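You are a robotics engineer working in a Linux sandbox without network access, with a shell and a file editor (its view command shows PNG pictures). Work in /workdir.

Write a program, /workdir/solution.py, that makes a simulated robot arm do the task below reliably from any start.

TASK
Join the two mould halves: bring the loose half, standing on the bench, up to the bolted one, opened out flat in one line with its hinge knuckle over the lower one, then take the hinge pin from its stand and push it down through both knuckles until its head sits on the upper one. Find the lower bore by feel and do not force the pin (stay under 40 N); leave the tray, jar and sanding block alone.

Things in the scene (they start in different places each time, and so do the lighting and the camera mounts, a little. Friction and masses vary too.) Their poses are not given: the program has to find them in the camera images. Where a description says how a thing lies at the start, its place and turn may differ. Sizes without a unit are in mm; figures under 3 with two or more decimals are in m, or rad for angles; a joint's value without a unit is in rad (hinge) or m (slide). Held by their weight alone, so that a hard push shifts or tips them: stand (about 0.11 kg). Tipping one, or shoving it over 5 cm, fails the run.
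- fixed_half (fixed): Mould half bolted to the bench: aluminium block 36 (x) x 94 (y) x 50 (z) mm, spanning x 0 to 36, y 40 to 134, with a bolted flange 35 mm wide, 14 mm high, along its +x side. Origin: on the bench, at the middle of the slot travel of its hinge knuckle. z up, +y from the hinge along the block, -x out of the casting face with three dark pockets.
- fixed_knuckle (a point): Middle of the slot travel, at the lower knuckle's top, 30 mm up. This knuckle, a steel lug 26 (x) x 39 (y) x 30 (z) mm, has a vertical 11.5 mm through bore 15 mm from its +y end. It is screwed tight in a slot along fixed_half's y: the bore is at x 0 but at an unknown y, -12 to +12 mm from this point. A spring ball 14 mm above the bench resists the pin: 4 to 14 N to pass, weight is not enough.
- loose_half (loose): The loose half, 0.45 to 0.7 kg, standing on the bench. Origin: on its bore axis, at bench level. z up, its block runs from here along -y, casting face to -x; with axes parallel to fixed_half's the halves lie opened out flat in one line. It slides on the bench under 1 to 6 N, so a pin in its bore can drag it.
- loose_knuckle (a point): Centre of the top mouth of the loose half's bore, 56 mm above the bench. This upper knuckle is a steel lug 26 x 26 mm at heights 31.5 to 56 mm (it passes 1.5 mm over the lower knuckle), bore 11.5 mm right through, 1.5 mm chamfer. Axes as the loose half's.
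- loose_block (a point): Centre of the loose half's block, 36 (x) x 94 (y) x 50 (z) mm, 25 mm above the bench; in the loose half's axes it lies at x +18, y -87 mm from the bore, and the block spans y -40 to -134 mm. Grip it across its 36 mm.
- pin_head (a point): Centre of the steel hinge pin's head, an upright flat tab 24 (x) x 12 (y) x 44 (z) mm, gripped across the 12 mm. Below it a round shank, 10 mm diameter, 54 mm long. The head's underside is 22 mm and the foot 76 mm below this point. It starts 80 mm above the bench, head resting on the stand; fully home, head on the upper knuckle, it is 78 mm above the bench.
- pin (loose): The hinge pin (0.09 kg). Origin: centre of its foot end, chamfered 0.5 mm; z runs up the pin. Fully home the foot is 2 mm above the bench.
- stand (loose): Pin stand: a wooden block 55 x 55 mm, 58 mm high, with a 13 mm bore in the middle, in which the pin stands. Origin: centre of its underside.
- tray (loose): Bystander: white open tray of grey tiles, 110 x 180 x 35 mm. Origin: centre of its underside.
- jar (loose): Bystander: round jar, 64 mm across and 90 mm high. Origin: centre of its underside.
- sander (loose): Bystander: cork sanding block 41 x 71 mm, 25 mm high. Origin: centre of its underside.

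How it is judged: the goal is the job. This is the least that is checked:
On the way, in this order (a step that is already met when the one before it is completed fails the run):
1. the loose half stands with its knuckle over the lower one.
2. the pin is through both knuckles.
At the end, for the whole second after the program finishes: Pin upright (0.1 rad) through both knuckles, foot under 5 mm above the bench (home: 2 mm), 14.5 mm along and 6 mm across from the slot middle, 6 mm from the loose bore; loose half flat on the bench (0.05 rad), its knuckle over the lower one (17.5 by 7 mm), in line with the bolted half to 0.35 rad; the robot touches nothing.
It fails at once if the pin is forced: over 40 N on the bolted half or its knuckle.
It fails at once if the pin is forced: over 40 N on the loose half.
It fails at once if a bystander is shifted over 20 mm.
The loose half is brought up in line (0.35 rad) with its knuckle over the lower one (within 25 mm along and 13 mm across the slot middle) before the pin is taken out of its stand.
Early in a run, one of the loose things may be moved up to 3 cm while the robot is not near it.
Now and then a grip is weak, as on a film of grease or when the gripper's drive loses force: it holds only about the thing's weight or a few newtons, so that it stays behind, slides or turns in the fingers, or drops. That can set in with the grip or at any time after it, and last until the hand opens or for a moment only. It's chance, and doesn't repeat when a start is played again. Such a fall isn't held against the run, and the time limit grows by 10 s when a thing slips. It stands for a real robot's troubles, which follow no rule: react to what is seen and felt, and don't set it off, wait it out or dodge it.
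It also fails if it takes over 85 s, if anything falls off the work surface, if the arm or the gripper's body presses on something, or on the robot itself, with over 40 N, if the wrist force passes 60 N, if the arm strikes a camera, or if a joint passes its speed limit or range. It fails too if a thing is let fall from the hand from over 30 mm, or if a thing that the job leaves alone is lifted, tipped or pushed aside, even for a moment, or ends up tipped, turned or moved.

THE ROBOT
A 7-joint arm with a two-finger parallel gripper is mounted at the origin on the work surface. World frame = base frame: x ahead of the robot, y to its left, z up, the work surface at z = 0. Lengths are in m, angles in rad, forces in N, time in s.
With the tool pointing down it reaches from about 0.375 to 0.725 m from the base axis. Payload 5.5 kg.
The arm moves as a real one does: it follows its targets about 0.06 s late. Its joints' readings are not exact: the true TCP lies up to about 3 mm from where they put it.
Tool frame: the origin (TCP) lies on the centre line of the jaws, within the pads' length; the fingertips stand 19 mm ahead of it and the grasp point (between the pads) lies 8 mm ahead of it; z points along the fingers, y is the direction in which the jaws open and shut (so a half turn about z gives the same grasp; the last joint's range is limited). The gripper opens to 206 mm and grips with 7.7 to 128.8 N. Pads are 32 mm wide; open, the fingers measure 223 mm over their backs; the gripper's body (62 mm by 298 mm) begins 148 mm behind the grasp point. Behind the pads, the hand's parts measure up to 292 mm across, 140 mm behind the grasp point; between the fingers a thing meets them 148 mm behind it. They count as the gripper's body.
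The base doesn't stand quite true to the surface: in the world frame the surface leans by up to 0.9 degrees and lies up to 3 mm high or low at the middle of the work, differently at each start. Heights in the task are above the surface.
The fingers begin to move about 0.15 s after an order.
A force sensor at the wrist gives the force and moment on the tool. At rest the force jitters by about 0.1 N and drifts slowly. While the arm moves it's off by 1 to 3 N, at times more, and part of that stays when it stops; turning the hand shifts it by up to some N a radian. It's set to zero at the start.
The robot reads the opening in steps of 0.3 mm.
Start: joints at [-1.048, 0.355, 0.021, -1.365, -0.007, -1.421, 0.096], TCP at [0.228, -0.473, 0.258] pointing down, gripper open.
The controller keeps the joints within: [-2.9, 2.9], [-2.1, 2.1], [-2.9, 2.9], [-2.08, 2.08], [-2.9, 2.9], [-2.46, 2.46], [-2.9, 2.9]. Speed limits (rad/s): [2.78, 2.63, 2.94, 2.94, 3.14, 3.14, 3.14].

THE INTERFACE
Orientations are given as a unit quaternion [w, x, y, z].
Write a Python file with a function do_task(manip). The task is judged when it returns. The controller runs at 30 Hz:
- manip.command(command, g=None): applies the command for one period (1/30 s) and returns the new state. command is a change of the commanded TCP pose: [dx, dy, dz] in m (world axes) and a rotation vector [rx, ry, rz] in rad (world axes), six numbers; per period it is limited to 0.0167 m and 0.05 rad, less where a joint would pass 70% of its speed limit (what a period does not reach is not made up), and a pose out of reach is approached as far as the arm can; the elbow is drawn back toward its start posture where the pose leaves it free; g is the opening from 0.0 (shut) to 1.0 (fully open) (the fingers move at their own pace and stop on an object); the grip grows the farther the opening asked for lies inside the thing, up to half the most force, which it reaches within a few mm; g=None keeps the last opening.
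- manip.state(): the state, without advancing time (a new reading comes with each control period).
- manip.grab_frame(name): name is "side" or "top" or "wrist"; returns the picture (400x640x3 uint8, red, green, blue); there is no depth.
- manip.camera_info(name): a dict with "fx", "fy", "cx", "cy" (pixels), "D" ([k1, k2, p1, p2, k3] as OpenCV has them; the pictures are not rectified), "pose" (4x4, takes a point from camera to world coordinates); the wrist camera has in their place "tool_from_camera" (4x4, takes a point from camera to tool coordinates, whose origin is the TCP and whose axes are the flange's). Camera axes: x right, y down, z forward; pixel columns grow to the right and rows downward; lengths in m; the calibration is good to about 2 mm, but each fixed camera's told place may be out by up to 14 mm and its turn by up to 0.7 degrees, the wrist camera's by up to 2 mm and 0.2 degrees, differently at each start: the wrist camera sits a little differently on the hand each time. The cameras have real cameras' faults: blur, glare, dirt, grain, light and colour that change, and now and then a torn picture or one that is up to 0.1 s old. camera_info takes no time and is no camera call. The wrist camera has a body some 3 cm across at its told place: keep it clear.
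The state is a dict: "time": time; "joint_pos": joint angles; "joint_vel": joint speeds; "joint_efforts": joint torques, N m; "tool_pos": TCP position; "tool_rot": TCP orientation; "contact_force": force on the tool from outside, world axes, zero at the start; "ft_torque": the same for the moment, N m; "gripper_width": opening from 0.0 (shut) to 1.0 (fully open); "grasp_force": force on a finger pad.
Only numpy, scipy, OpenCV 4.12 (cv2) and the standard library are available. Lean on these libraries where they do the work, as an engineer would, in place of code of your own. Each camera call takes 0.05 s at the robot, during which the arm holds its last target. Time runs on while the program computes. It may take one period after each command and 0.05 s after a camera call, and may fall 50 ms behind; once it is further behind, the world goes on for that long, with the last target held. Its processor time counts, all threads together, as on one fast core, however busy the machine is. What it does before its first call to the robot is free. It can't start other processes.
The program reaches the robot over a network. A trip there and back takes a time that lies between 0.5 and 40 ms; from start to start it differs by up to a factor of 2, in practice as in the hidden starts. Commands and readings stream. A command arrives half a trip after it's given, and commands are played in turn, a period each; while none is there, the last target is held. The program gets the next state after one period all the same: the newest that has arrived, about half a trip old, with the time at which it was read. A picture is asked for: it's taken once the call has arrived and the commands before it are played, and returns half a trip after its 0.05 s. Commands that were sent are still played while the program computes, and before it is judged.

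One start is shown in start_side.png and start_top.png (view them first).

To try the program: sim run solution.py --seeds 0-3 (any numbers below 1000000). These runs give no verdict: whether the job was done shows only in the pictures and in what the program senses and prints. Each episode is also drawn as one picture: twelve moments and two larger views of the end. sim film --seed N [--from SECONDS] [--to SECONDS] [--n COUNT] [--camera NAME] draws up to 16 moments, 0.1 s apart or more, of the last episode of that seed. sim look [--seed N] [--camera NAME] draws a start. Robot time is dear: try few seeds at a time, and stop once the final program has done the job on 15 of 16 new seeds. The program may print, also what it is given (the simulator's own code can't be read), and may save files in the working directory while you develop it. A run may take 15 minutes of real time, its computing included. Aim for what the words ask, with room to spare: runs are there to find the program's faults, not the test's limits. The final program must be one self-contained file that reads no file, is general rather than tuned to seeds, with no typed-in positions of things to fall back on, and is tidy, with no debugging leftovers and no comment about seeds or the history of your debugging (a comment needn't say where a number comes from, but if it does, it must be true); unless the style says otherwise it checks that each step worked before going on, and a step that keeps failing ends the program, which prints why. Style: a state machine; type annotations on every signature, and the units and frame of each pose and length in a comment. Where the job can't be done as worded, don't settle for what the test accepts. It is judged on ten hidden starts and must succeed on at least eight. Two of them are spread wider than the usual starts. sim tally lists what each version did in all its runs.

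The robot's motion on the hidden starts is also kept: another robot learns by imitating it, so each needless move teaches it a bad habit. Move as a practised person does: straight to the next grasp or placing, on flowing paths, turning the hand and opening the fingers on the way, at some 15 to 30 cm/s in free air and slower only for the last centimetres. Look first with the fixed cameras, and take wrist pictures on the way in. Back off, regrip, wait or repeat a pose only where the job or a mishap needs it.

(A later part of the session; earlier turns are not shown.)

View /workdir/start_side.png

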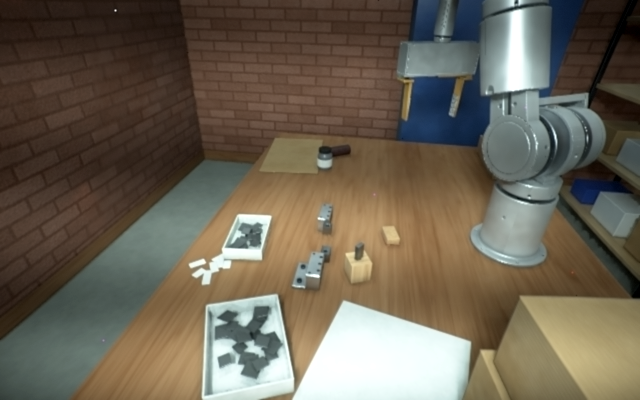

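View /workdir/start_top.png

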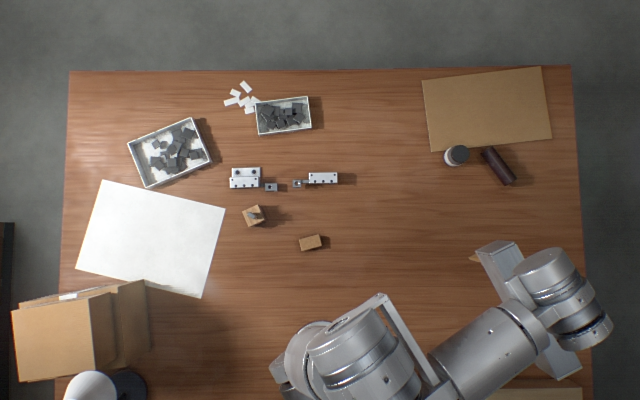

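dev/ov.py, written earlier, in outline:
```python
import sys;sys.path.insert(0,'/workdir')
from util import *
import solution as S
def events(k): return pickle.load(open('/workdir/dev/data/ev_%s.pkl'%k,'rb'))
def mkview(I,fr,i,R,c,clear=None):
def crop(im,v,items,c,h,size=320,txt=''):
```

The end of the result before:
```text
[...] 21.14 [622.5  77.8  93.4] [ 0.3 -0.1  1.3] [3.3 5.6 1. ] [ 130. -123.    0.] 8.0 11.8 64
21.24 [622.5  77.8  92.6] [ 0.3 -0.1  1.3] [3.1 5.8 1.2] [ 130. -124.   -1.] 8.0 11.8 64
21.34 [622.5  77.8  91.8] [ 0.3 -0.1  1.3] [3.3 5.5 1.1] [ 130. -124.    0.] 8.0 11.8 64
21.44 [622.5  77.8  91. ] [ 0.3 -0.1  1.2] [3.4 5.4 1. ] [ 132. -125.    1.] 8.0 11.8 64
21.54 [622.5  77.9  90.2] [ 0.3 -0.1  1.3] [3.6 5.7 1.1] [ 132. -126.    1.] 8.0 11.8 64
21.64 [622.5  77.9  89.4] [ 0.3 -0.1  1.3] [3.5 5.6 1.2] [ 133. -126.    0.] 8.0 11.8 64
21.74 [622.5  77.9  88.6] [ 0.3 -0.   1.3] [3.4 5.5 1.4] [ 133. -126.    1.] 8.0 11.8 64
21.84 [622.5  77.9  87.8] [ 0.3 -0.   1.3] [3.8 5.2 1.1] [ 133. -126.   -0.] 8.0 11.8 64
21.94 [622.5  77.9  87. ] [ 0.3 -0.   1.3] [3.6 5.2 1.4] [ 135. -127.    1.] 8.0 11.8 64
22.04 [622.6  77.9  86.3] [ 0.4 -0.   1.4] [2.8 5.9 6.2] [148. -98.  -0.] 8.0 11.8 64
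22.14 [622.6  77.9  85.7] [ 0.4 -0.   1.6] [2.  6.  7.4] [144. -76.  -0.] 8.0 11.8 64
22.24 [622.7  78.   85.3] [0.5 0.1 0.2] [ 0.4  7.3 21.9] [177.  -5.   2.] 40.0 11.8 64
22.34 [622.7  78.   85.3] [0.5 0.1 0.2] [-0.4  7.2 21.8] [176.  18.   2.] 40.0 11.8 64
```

```bash
cd /workdir/dev; python3 - <<'E'
from ov import *
rows=[]
for k,i in (('93cdb3',3),('eb8137',3),('f981ae',3)):
    I,fr,log=load(k);im=fr[i][1][90:200,240:340]
    y=cv2.cvtColor(im,cv2.COLOR_RGB2YCrCb).astype('f4')
    n=lambda a:cv2.cvtColor(cv2.normalize(a,None,0,255,cv2.NORM_MINMAX).astype('u1'),cv2.COLOR_GRAY2BGR)
    f=im.astype('f4')
    rows.append(np.hstack([cv2.resize(a,None,fx=4.5,fy=4.5,interpolation=cv2.INTER_NEAREST) for a in (im[...,::-1],n(y[...,0]),n(f[...,2]-f[...,0]),n(f[...,2]))]))
cv2.imwrite('m0.png',np.vstack(rows))
E
```

View /workdir/dev/m0.png

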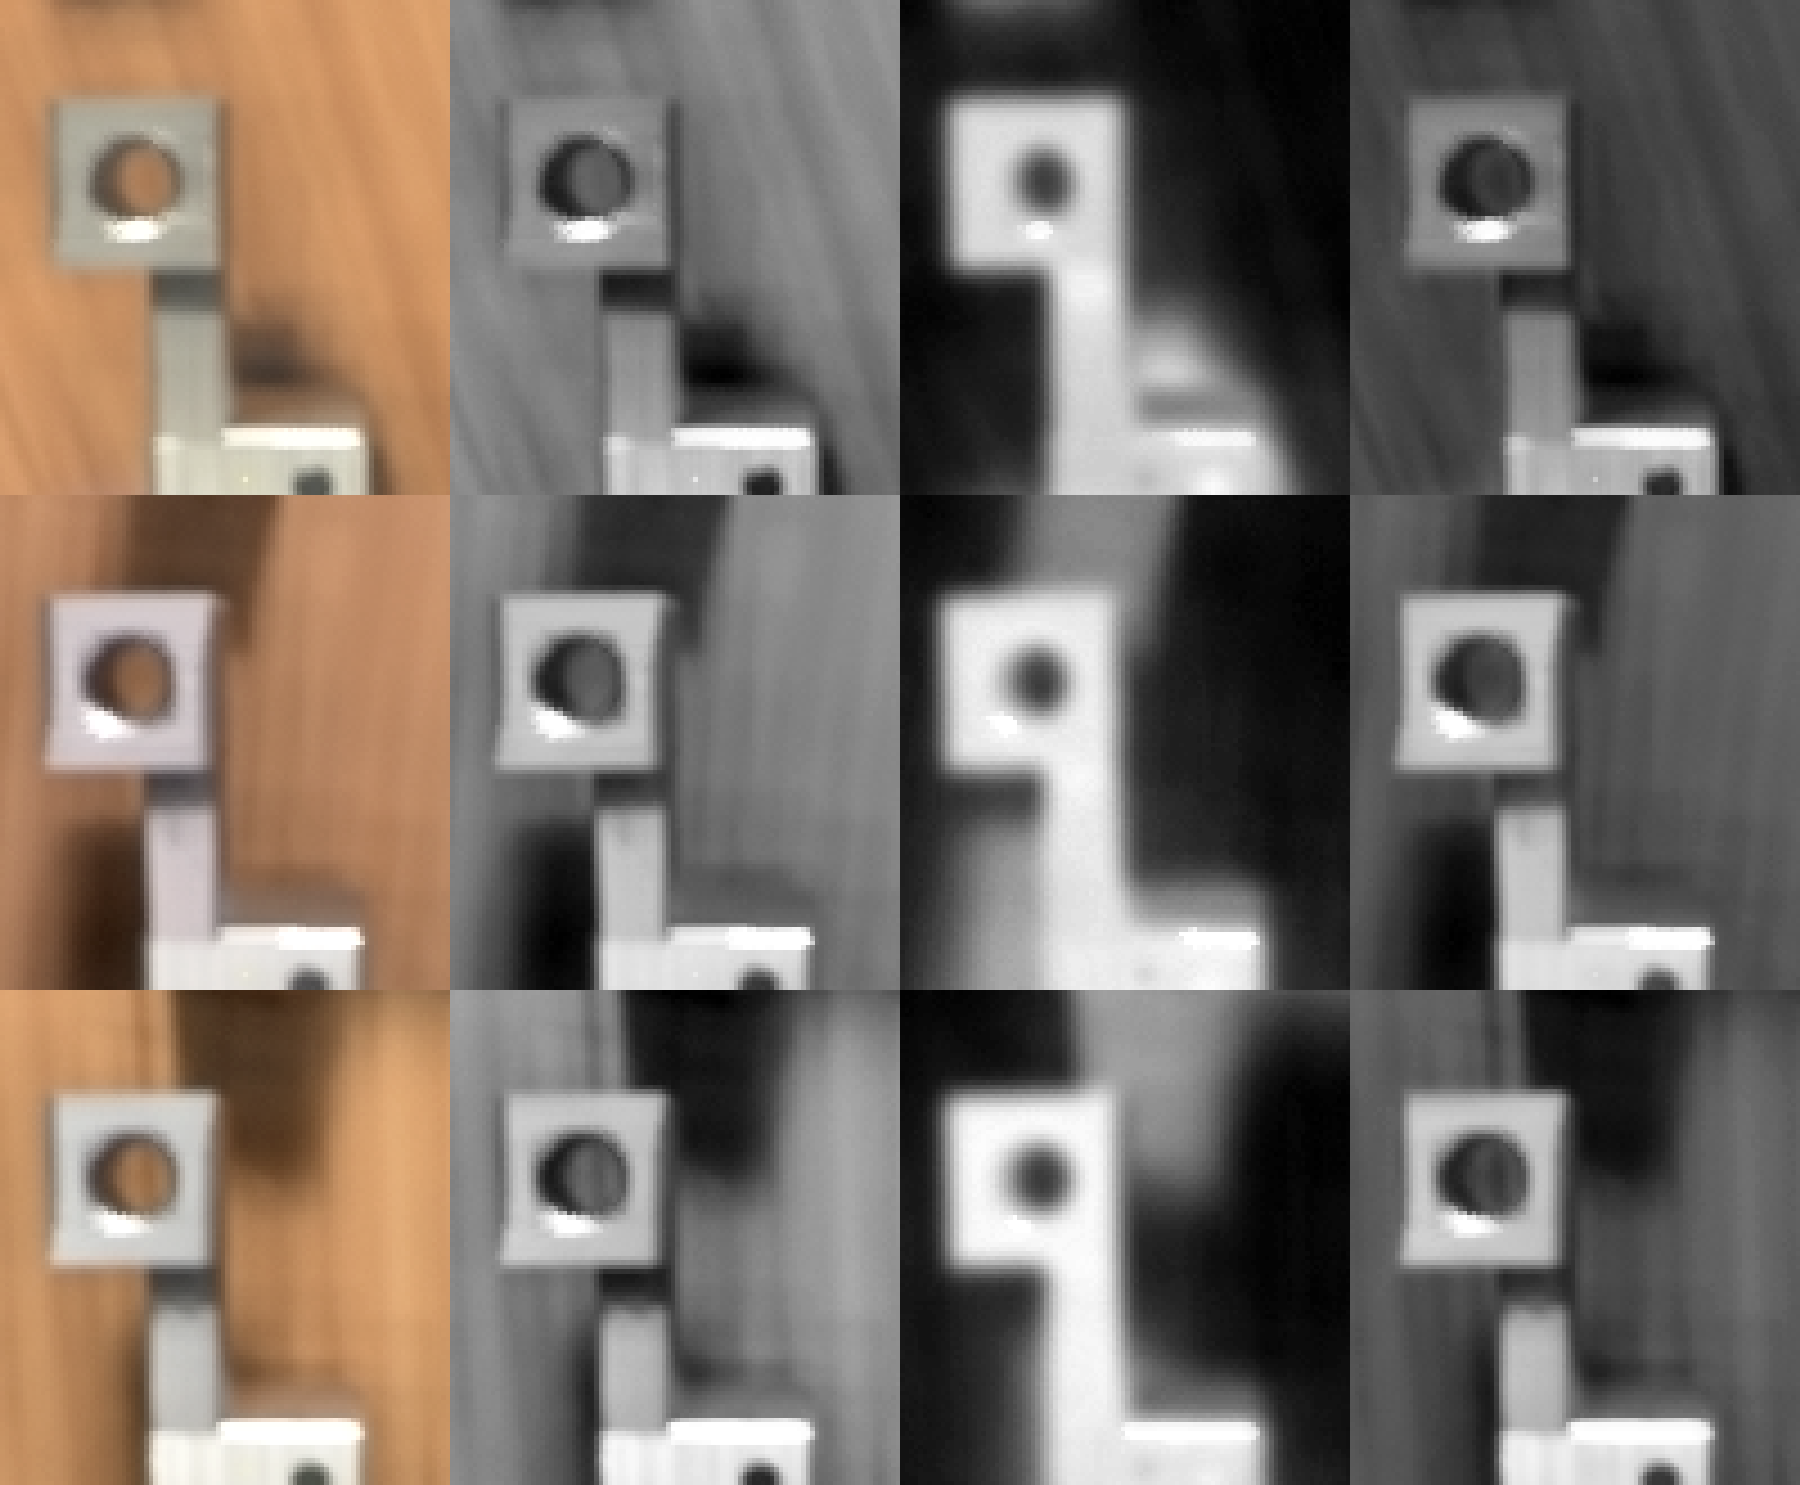

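```bash
cd /workdir/dev; cat > calib.py <<'E'
from ov import *
from scipy.optimize import least_squares
np.set_printoptions(precision=2,suppress=True,linewidth=200)
H0=np.array([[5.5,60,50],[5.5,87,50],[5.5,114,50],[27,49,50],[27,125,50]])*1e-3;RAD=[4,4,4,2.8,2.8]
def centre(v,p,c,r):
    "dark blob centre through luminance edges"
    c=c.copy();Y=v.image@np.float32([.3,.59,.11])
    u=v.project(p.to_world(c[None]))[0];rp=np.linalg.norm(v.project(p.to_world(c[None]+[0,r*1e-3,0]))[0]-u)
    if not v.sees(u+np.array([[0,0],[rp,0],[-rp,0],[0,rp],[0,-rp]])*1.3).all(): return None
    a=np.arange(24)*np.pi/12
    if r>3: a=a[np.abs(a-np.pi)>.7]
    ring=v.project(p.to_world(c+r*1e-3*np.c_[np.cos(a),np.sin(a),0*a]))-u
    st=np.linspace(.4,1.6,25);sc=1
    for it in range(3):
        pr=cv2.remap(Y,np.float32(u+ring[:,None]*st[:,None]),None,cv2.INTER_CUBIC)
        g=np.maximum(np.diff(pr,axis=1),0);g=np.maximum(g-.5*g.max(1,keepdims=True),0)
        s=(g*(st[1:]+st[:-1])/2).sum(1)/(g.sum(1)+1e-6)
        L=np.linalg.norm(ring,axis=1);n=ring/L[:,None]
        x,*_=np.linalg.lstsq(np.c_[n,L],s*L);u=u+x[:2];res=(np.c_[n,L]@x-s*L).std()
    return (u,x[2]*r,res) if res<.35 else None
obs=[]
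for k in ['dfb932','93cdb3','eb8137','f981ae','7b5a88']:
    I,fr,log=load(k);last={}
    for e in events(k):
        if e[0]=='fit' and fr[e[1]][0]=='wrist':
            for n,g,p in e[2]:
                if n in 'LF': last[e[1],n]=(e,p)
    for (i,n),(e,p) in last.items():
        v=mkview(I,fr,i,e[3],e[4],e[5]);p=S.Pose(**p);sg=np.array([1,-1 if n=='L' else 1,1])
        c=[centre(v,p,h*sg,r) for h,r in zip(H0,RAD)]
        sp=np.linalg.norm(fr[i][3]['tool_pos']-fr[i][2]['tool_pos'])/.09
        obs.append((k,i,n,v,p,sg,c,sp))
print('radii',[np.median([o[6][j][1] for o in obs if o[6][j]]) for j in range(5)])
def fit(o,H):
    k,i,n,v,p,sg,c,sp=o;J=[j for j in range(5) if c[j]]
    f=lambda x:(v.project(S.Pose(p.pos+x[:3]*1e-3,p.yaw+x[3]*.01).to_world(H[J]*sg))-[c[j][0] for j in J]).ravel()
    r=least_squares(f,np.zeros(4));return r,J
good=[o for o in obs if all(o[6]) and o[7]<.05]
def res(x):
    H=H0.copy();H[:3,0]+=0;H[3:,0]+=x[0]*1e-3;H[0,1]-=x[1]*1e-3;H[2,1]+=x[1]*1e-3;H[3,1]+=x[2]*1e-3;H[4,1]+=x[2]*1e-3;H[1,1]+=x[3]*1e-3
    res.H=H;return np.concatenate([fit(o,H)[0].fun for o in good])
r=least_squares(res,np.zeros(4),diff_step=None,x_scale=1,max_nfev=4);print(len(good),r.x,r.fun.std(),res(np.zeros(4)).std());res(r.x)
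for o in obs:
    if sum(map(bool,o[6]))>=3:
        r,J=fit(o,res.H);print(o[0],o[1],o[2],J,'v %.0f'%(o[7]*1e3),o[4].pos*1e3,'->',o[4].pos*1e3+r.x[:3],'%.3f'%S.wrapped(o[4].yaw+r.x[3]*.01),'rms %.2f'%r.fun.std())
E
python3 calib.py
```

```text
radii [np.float64(3.8077497728015732), np.float64(3.7497985037220194), np.float64(3.660521048541462), np.float64(2.7630758119381404), np.float64(2.684450414015137)]
42 [-0.  0.  0.  0.] 0.1642372355774425 0.1642521471299661
dfb932 1 L [0, 1, 2, 3, 4] v 192 [565.43 -72.89 -13.96] -> [566.51 -70.53  -1.43] -0.177 rms 0.28
dfb932 2 L [0, 1, 2, 3] v 73 [565.33 -77.84   1.88] -> [565.31 -78.26   1.18] -0.214 rms 0.13
dfb932 4 L [0, 1, 3] v 2 [567.32   0.14   0.42] -> [567.18   0.16   0.99] -0.256 rms 0.13
dfb932 4 F [0, 1, 3] v 2 [565.02  -6.13   0.42] -> [565.2   -5.73   0.86] -0.251 rms 0.16
dfb932 18 L [0, 1, 2, 3, 4] v 121 [567.16   1.94   1.83] -> [567.     1.11  -0.19] -0.264 rms 0.09
dfb932 18 F [0, 1, 2, 3, 4] v 121 [565.17  -5.49   1.82] -> [565.12  -5.28   1.24] -0.243 rms 0.15
dfb932 19 L [0, 1, 2, 3, 4] v 16 [567.6    2.35   4.61] -> [566.51   0.92   0.87] -0.260 rms 0.15
dfb932 19 F [0, 1, 2, 3, 4] v 16 [565.2   -6.11   4.61] -> [565.1   -5.49   1.79] -0.240 rms 0.16
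dfb932 20 L [0, 1, 2, 3, 4] v 6 [567.4    3.26   4.38] -> [566.59   2.05   1.23] -0.261 rms 0.09
dfb932 20 F [0, 1, 2, 3, 4] v 6 [565.25  -5.86   4.38] -> [565.3   -5.6    2.47] -0.240 rms 0.18
dfb932 21 L [0, 1, 2, 3, 4] v 1 [567.4    3.29   4.59] -> [566.6    2.03   1.35] -0.261 rms 0.10
dfb932 21 F [0, 1, 2, 3, 4] v 1 [565.25  -5.96   4.58] -> [565.38  -5.67   2.43] -0.239 rms 0.15
dfb932 22 L [0, 1, 2, 3, 4] v 18 [567.23   3.21   4.19] -> [566.32   2.     1.24] -0.260 rms 0.10
dfb932 22 F [0, 1, 2, 3, 4] v 18 [565.06  -5.8    4.19] -> [565.09  -5.51   2.1 ] -0.241 rms 0.18
93cdb3 1 L [0, 1, 2, 3, 4] v 251 [615.57 -13.34  -1.48] -> [615.79 -13.73  -2.72] -0.320 rms 0.28
93cdb3 2 L [0, 1, 2, 3, 4] v 90 [615.63 -15.34  -3.08] -> [615.19 -15.58  -3.81] -0.324 rms 0.20
93cdb3 6 L [0, 1, 3] v 4 [624.26  77.85  -2.74] -> [623.9   77.33  -3.99] -0.222 rms 0.14
93cdb3 6 F [0, 1, 3] v 4 [623.72  76.45  -2.74] -> [624.37  76.26  -2.32] -0.219 rms 0.13
93cdb3 11 L [0, 1, 2, 3, 4] v 172 [625.42  79.21   1.01] -> [624.01  77.58  -3.94] -0.232 rms 0.16
93cdb3 11 F [0, 1, 2, 3, 4] v 172 [624.95  75.38   1.01] -> [624.53  75.92  -1.34] -0.219 rms 0.12
93cdb3 12 L [0, 1, 2, 3, 4] v 21 [624.98  79.81   1.9 ] -> [623.28  77.98  -3.71] -0.227 rms 0.20
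93cdb3 12 F [0, 1, 2, 3, 4] v 21 [624.27  75.86   1.9 ] -> [624.14  76.39  -0.7 ] -0.212 rms 0.19
93cdb3 13 L [0, 1, 2, 3, 4] v 14 [626.89  80.44   1.61] -> [625.45  78.99  -2.72] -0.255 rms 0.20
93cdb3 13 F [0, 1, 2, 3, 4] v 14 [624.43  75.97   1.61] -> [624.19  76.45  -0.67] -0.212 rms 0.20
eb8137 1 L [0, 1, 2, 3, 4] v 203 [457.26  -5.36  -2.44] -> [457.64  -5.67  -3.65] 0.107 rms 0.27
eb8137 2 L [0, 1, 2, 3, 4] v 72 [457.12  -7.5   -6.76] -> [457.14  -8.79  -9.97] 0.107 rms 0.24
eb8137 4 L [0, 1, 3] v 3 [460.74  58.22  -6.39] -> [460.98  58.23  -5.79] -0.023 rms 0.16
eb8137 9 L [0, 1, 2, 3, 4] v 186 [462.41  59.14  -1.83] -> [462.59  58.53  -3.66] -0.030 rms 0.16
eb8137 9 F [0, 1, 2, 3, 4] v 186 [461.57  68.82  -1.83] -> [462.14  68.79  -2.23] -0.013 rms 0.16
eb8137 10 L [0, 1, 2, 3, 4] v 22 [461.8   58.98  -3.46] -> [462.11  58.71  -4.62] -0.030 rms 0.18
eb8137 10 F [0, 1, 2, 3, 4] v 22 [461.44  69.17  -3.45] -> [462.01  68.92  -3.07] -0.013 rms 0.14
eb8137 11 L [0, 1, 2, 3, 4] v 14 [459.99  58.43  -2.87] -> [460.31  58.15  -4.36] 0.015 rms 0.17
eb8137 11 F [0, 1, 2, 3, 4] v 14 [461.86  69.47  -2.85] -> [462.35  68.91  -1.22] -0.019 rms 0.25
eb8137 12 L [0, 1, 2, 3, 4] v 3 [459.71  58.23  -3.52] -> [459.96  57.99  -4.88] 0.017 rms 0.17
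eb8137 12 F [0, 1, 2, 3, 4] v 3 [461.3   69.03  -3.5 ] -> [461.99  68.84  -3.08] -0.014 rms 0.12
eb8137 13 L [0, 1, 2, 3, 4] v 12 [457.54  57.18  -4.02] -> [458.12  57.12  -4.76] 0.059 rms 0.17
eb8137 13 F [0, 1, 2, 3, 4] v 12 [461.33  69.07  -3.99] -> [461.8   68.82  -3.47] -0.014 rms 0.11
eb8137 14 L [0, 1, 2, 3, 4] v 3 [457.94  57.27  -3.77] -> [458.41  57.14  -4.65] 0.059 rms 0.16
eb8137 14 F [0, 1, 2, 3, 4] v 3 [461.77  69.17  -3.74] -> [462.22  68.87  -3.13] -0.013 rms 0.13
eb8137 15 L [0, 1, 2, 3, 4] v 11 [456.36  56.12  -3.49] -> [456.93  56.    -3.93] 0.103 rms 0.18
eb8137 15 F [0, 1, 2, 3, 4] v 11 [461.69  69.36  -3.44] -> [462.32  68.84  -2.46] -0.013 rms 0.13
eb8137 16 L [0, 1, 2, 3, 4] v 3 [456.38  56.08  -3.84] -> [456.82  55.94  -4.63] 0.102 rms 0.19
eb8137 16 F [0, 1, 2, 3, 4] v 3 [461.75  69.2   -3.78] -> [462.19  68.84  -3.11] -0.013 rms 0.13
eb8137 17 L [0, 1, 2, 3, 4] v 12 [454.76  55.52  -4.45] -> [455.06  55.4   -5.12] 0.135 rms 0.19
eb8137 17 F [0, 1, 2, 3, 4] v 12 [461.2   69.23  -4.37] -> [461.91  68.7   -3.29] -0.013 rms 0.12
eb8137 18 L [0, 1, 2, 3, 4] v 3 [455.18  55.64  -4.28] -> [455.53  55.52  -4.39] 0.133 rms 0.17
eb8137 18 F [0, 1, 2, 3, 4] v 3 [461.57  69.49  -4.19] -> [462.19  68.83  -3.07] -0.013 rms 0.12
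eb8137 19 L [0, 1, 2, 3, 4] v 13 [453.33  54.98  -4.38] -> [453.71  54.94  -4.7 ] 0.166 rms 0.17
eb8137 19 F [0, 1, 2, 3, 4] v 13 [461.67  69.31  -4.27] -> [461.83  68.89  -3.45] -0.013 rms 0.14
eb8137 20 L [0, 1, 2, 3, 4] v 2 [453.62  55.03  -4.1 ] -> [454.1   54.99  -4.52] 0.165 rms 0.20
eb8137 20 F [0, 1, 2, 3, 4] v 2 [461.63  69.3   -3.99] -> [462.15  68.88  -3.05] -0.014 rms 0.13
f981ae 1 L [0, 1, 3, 4] v 186 [661.51   1.46   0.64] -> [662.03   1.51   1.38] -0.035 rms 0.31
f981ae 2 L [0, 1, 2, 3, 4] v 51 [661.46   1.06   0.35] -> [661.74   0.78  -0.06] -0.028 rms 0.24
f981ae 4 L [0, 1, 3] v 2 [679.17  59.71  -4.07] -> [679.1   60.15  -1.69] -0.236 rms 0.20
f981ae 4 F [0, 1, 3] v 2 [678.02  59.33  -4.07] -> [678.27  59.4   -3.82] -0.221 rms 0.16
f981ae 8 L [0, 1, 2, 3, 4] v 146 [681.95  59.42  -1.5 ] -> [682.05  59.52  -0.1 ] -0.252 rms 0.12
f981ae 8 F [0, 1, 2, 3, 4] v 146 [680.27  57.72  -1.49] -> [680.48  57.93  -3.04] -0.221 rms 0.09
f981ae 9 L [0, 1, 2, 3, 4] v 23 [681.01  60.7    0.91] -> [680.9   59.99  -0.11] -0.248 rms 0.21
f981ae 9 F [0, 1, 2, 3, 4] v 23 [679.12  57.86   0.91] -> [679.22  58.6   -3.23] -0.216 rms 0.16
f981ae 10 L [0, 1, 2, 3, 4] v 12 [680.9   60.47   0.33] -> [681.11  60.04  -0.17] -0.248 rms 0.21
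f981ae 10 F [0, 1, 2, 3, 4] v 12 [679.4   57.97   0.34] -> [679.38  58.63  -2.93] -0.216 rms 0.15
7b5a88 1 L [0, 1, 3] v 248 [625.78  64.43  -0.53] -> [624.33  63.7   -1.52] 0.172 rms 0.20
7b5a88 2 L [0, 1, 2, 3, 4] v 75 [625.44  62.78  -2.05] -> [624.45  62.52  -2.01] 0.157 rms 0.24
7b5a88 4 L [0, 1, 3] v 7 [620.9  114.02  -4.34] -> [619.99 114.93  -2.73] 0.160 rms 0.14
7b5a88 8 L [0, 1, 2, 3, 4] v 175 [620.37 115.08  -1.96] -> [619.52 116.06  -1.33] 0.151 rms 0.12
7b5a88 8 F [0, 1, 2, 3, 4] v 175 [619.58 121.48  -2.12] -> [619.97 122.12  -1.86] 0.133 rms 0.12
7b5a88 9 L [0, 1, 2, 3, 4] v 24 [620.43 114.96  -2.55] -> [619.83 116.16  -1.83] 0.148 rms 0.13
7b5a88 9 F [0, 1, 2, 3, 4] v 24 [619.78 121.6   -2.73] -> [620.16 122.29  -2.25] 0.131 rms 0.15
7b5a88 10 L [0, 1, 2, 3, 4] v 22 [620.54 115.13  -2.33] -> [619.88 116.21  -2.32] 0.148 rms 0.17
7b5a88 10 F [0, 1, 2, 3, 4] v 22 [619.73 121.66  -2.51] -> [620.24 122.37  -2.34] 0.131 rms 0.16
```

```bash
cd /workdir/dev; sed -i '/^def res(x)/,$d' calib.py; cat >> calib.py <<'E'
def back(v,p,u,z):
    r=least_squares(lambda x:v.project(p.to_world(np.r_[x*1e-3,z][None]))[0]-u,[0.,0.]);return r.x
H=H0.copy()
for n in 'LF':
    D=[]
    for o in good:
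        if o[2]!=n: continue
        k,i,_,v,p,sg,c,sp=o;r,J=fit(o,H);q=S.Pose(p.pos+r.x[:3]*1e-3,p.yaw+r.x[3]*.01)
        D.append((k,np.array([back(v,q,c[j][0],.05)*sg[:2] for j in J])))
    print(n,np.mean([np.mean([d for kk,d in D if kk==k],0) for k in set(k for k,d in D)],0).ravel())
# outline offsets against hole-based pose
for n,sh in (('L',S.LOOSE),('F',S.FIXED)):
    acc={}
    for o in obs:
        if o[2]!=n or not all(o[6]) or o[7]>.095: continue
        k,i,_,v,p,sg,c,sp=o;r,J=fit(o,H);q=S.Pose(p.pos+r.x[:3]*1e-3,p.yaw+r.x[3]*.01)
        e,nn,w,vis=v.edges(sh,q,2.5);u=v.project(q.to_world(sh.points));d=((e-u)*nn).sum(1)
        for j in np.nonzero((w>.3)&((sh.cues==0)|(sh.points[:,2]<.03)))[0]:
            key=(int(sh.cues[j]),round(sh.points[j,2]*1e3),tuple(sh.inward[j,:2].round(0).astype(int).tolist()))
            acc.setdefault(key,{}).setdefault(k,[]).append(d[j])
    for key in sorted(acc):
        a=np.array([np.median(x) for x in acc[key].values()]);print(n,key,a,'%.2f'%a.mean())
E
python3 calib.py
```

```text
radii [np.float64(3.8077497728015732), np.float64(3.7497985037220194), np.float64(3.660521048541462), np.float64(2.7630758119381404), np.float64(2.684450414015137)]
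L [  5.73  59.92   5.69  87.     5.65 114.1   26.72  48.89  26.73 125.09]
F [  5.71  59.93   5.69  87.01   5.64 114.07  26.74  48.89  26.75 125.11]
L (0, 50, (-1, 0)) [-0.33  1.03  0.98  1.   -0.85] 0.37
L (0, 50, (0, -1)) [-1.52 -1.52 -0.5  -1.48  0.63] -0.88
L (0, 50, (0, 1)) [-0.07  0.99  0.98  0.97  1.14] 0.80
L (0, 50, (1, 0)) [-0.56  0.7   0.46  0.47  0.24] 0.26
L (0, 56, (-1, 0)) [-0.07  0.34  1.34  0.97 -0.84] 0.35
L (0, 56, (0, -1)) [-1.75 -0.89 -0.54 -0.85 -0.78] -0.96
L (0, 56, (0, 1)) [ 0.23  0.22 -0.06 -0.14 -0.01] 0.05
L (0, 56, (1, 0)) [-2.66  0.92  0.04  1.12  0.64] 0.01
F (0, 14, (-1, 0)) [-0.56  0.01 -0.47  0.23 -0.14] -0.19
F (0, 14, (0, -1)) [-0.22  0.25  1.    0.96  2.78] 0.95
F (0, 14, (0, 1)) [-0.82 -0.52 -1.56 -1.04 -1.74] -1.14
F (0, 50, (0, -1)) [-1.02 -0.61 -0.14 -0.57  1.23] -0.22
F (0, 50, (0, 1)) [-0.68  0.17  0.56  0.59  0.48] 0.22
F (0, 50, (1, 0)) [-0.63  0.67  0.48  0.47  0.21] 0.24
F (1, 20, (-1, -1)) [-0.4  -0.08  0.04  0.39] -0.01
F (1, 20, (-1, 0)) [-1.22 -1.04 -1.73 -0.67  2.86] -0.36
F (1, 20, (-1, 1)) [-1.41 -1.02 -2.1  -1.06 -1.4 ] -1.40
F (1, 20, (0, -1)) [1.16 2.11 3.36 2.79] 2.35
F (1, 20, (0, 1)) [-1.04 -0.76 -1.74 -0.83 -1.37] -1.15
F (1, 20, (1, -1)) [2.27 2.79 3.29 3.34 1.75] 2.69
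F (1, 20, (1, 0)) [0.98 2.24 1.43 1.72 0.85] 1.44
F (1, 20, (1, 1)) [ 0.04  0.91 -0.68  0.37 -0.26] 0.07
```

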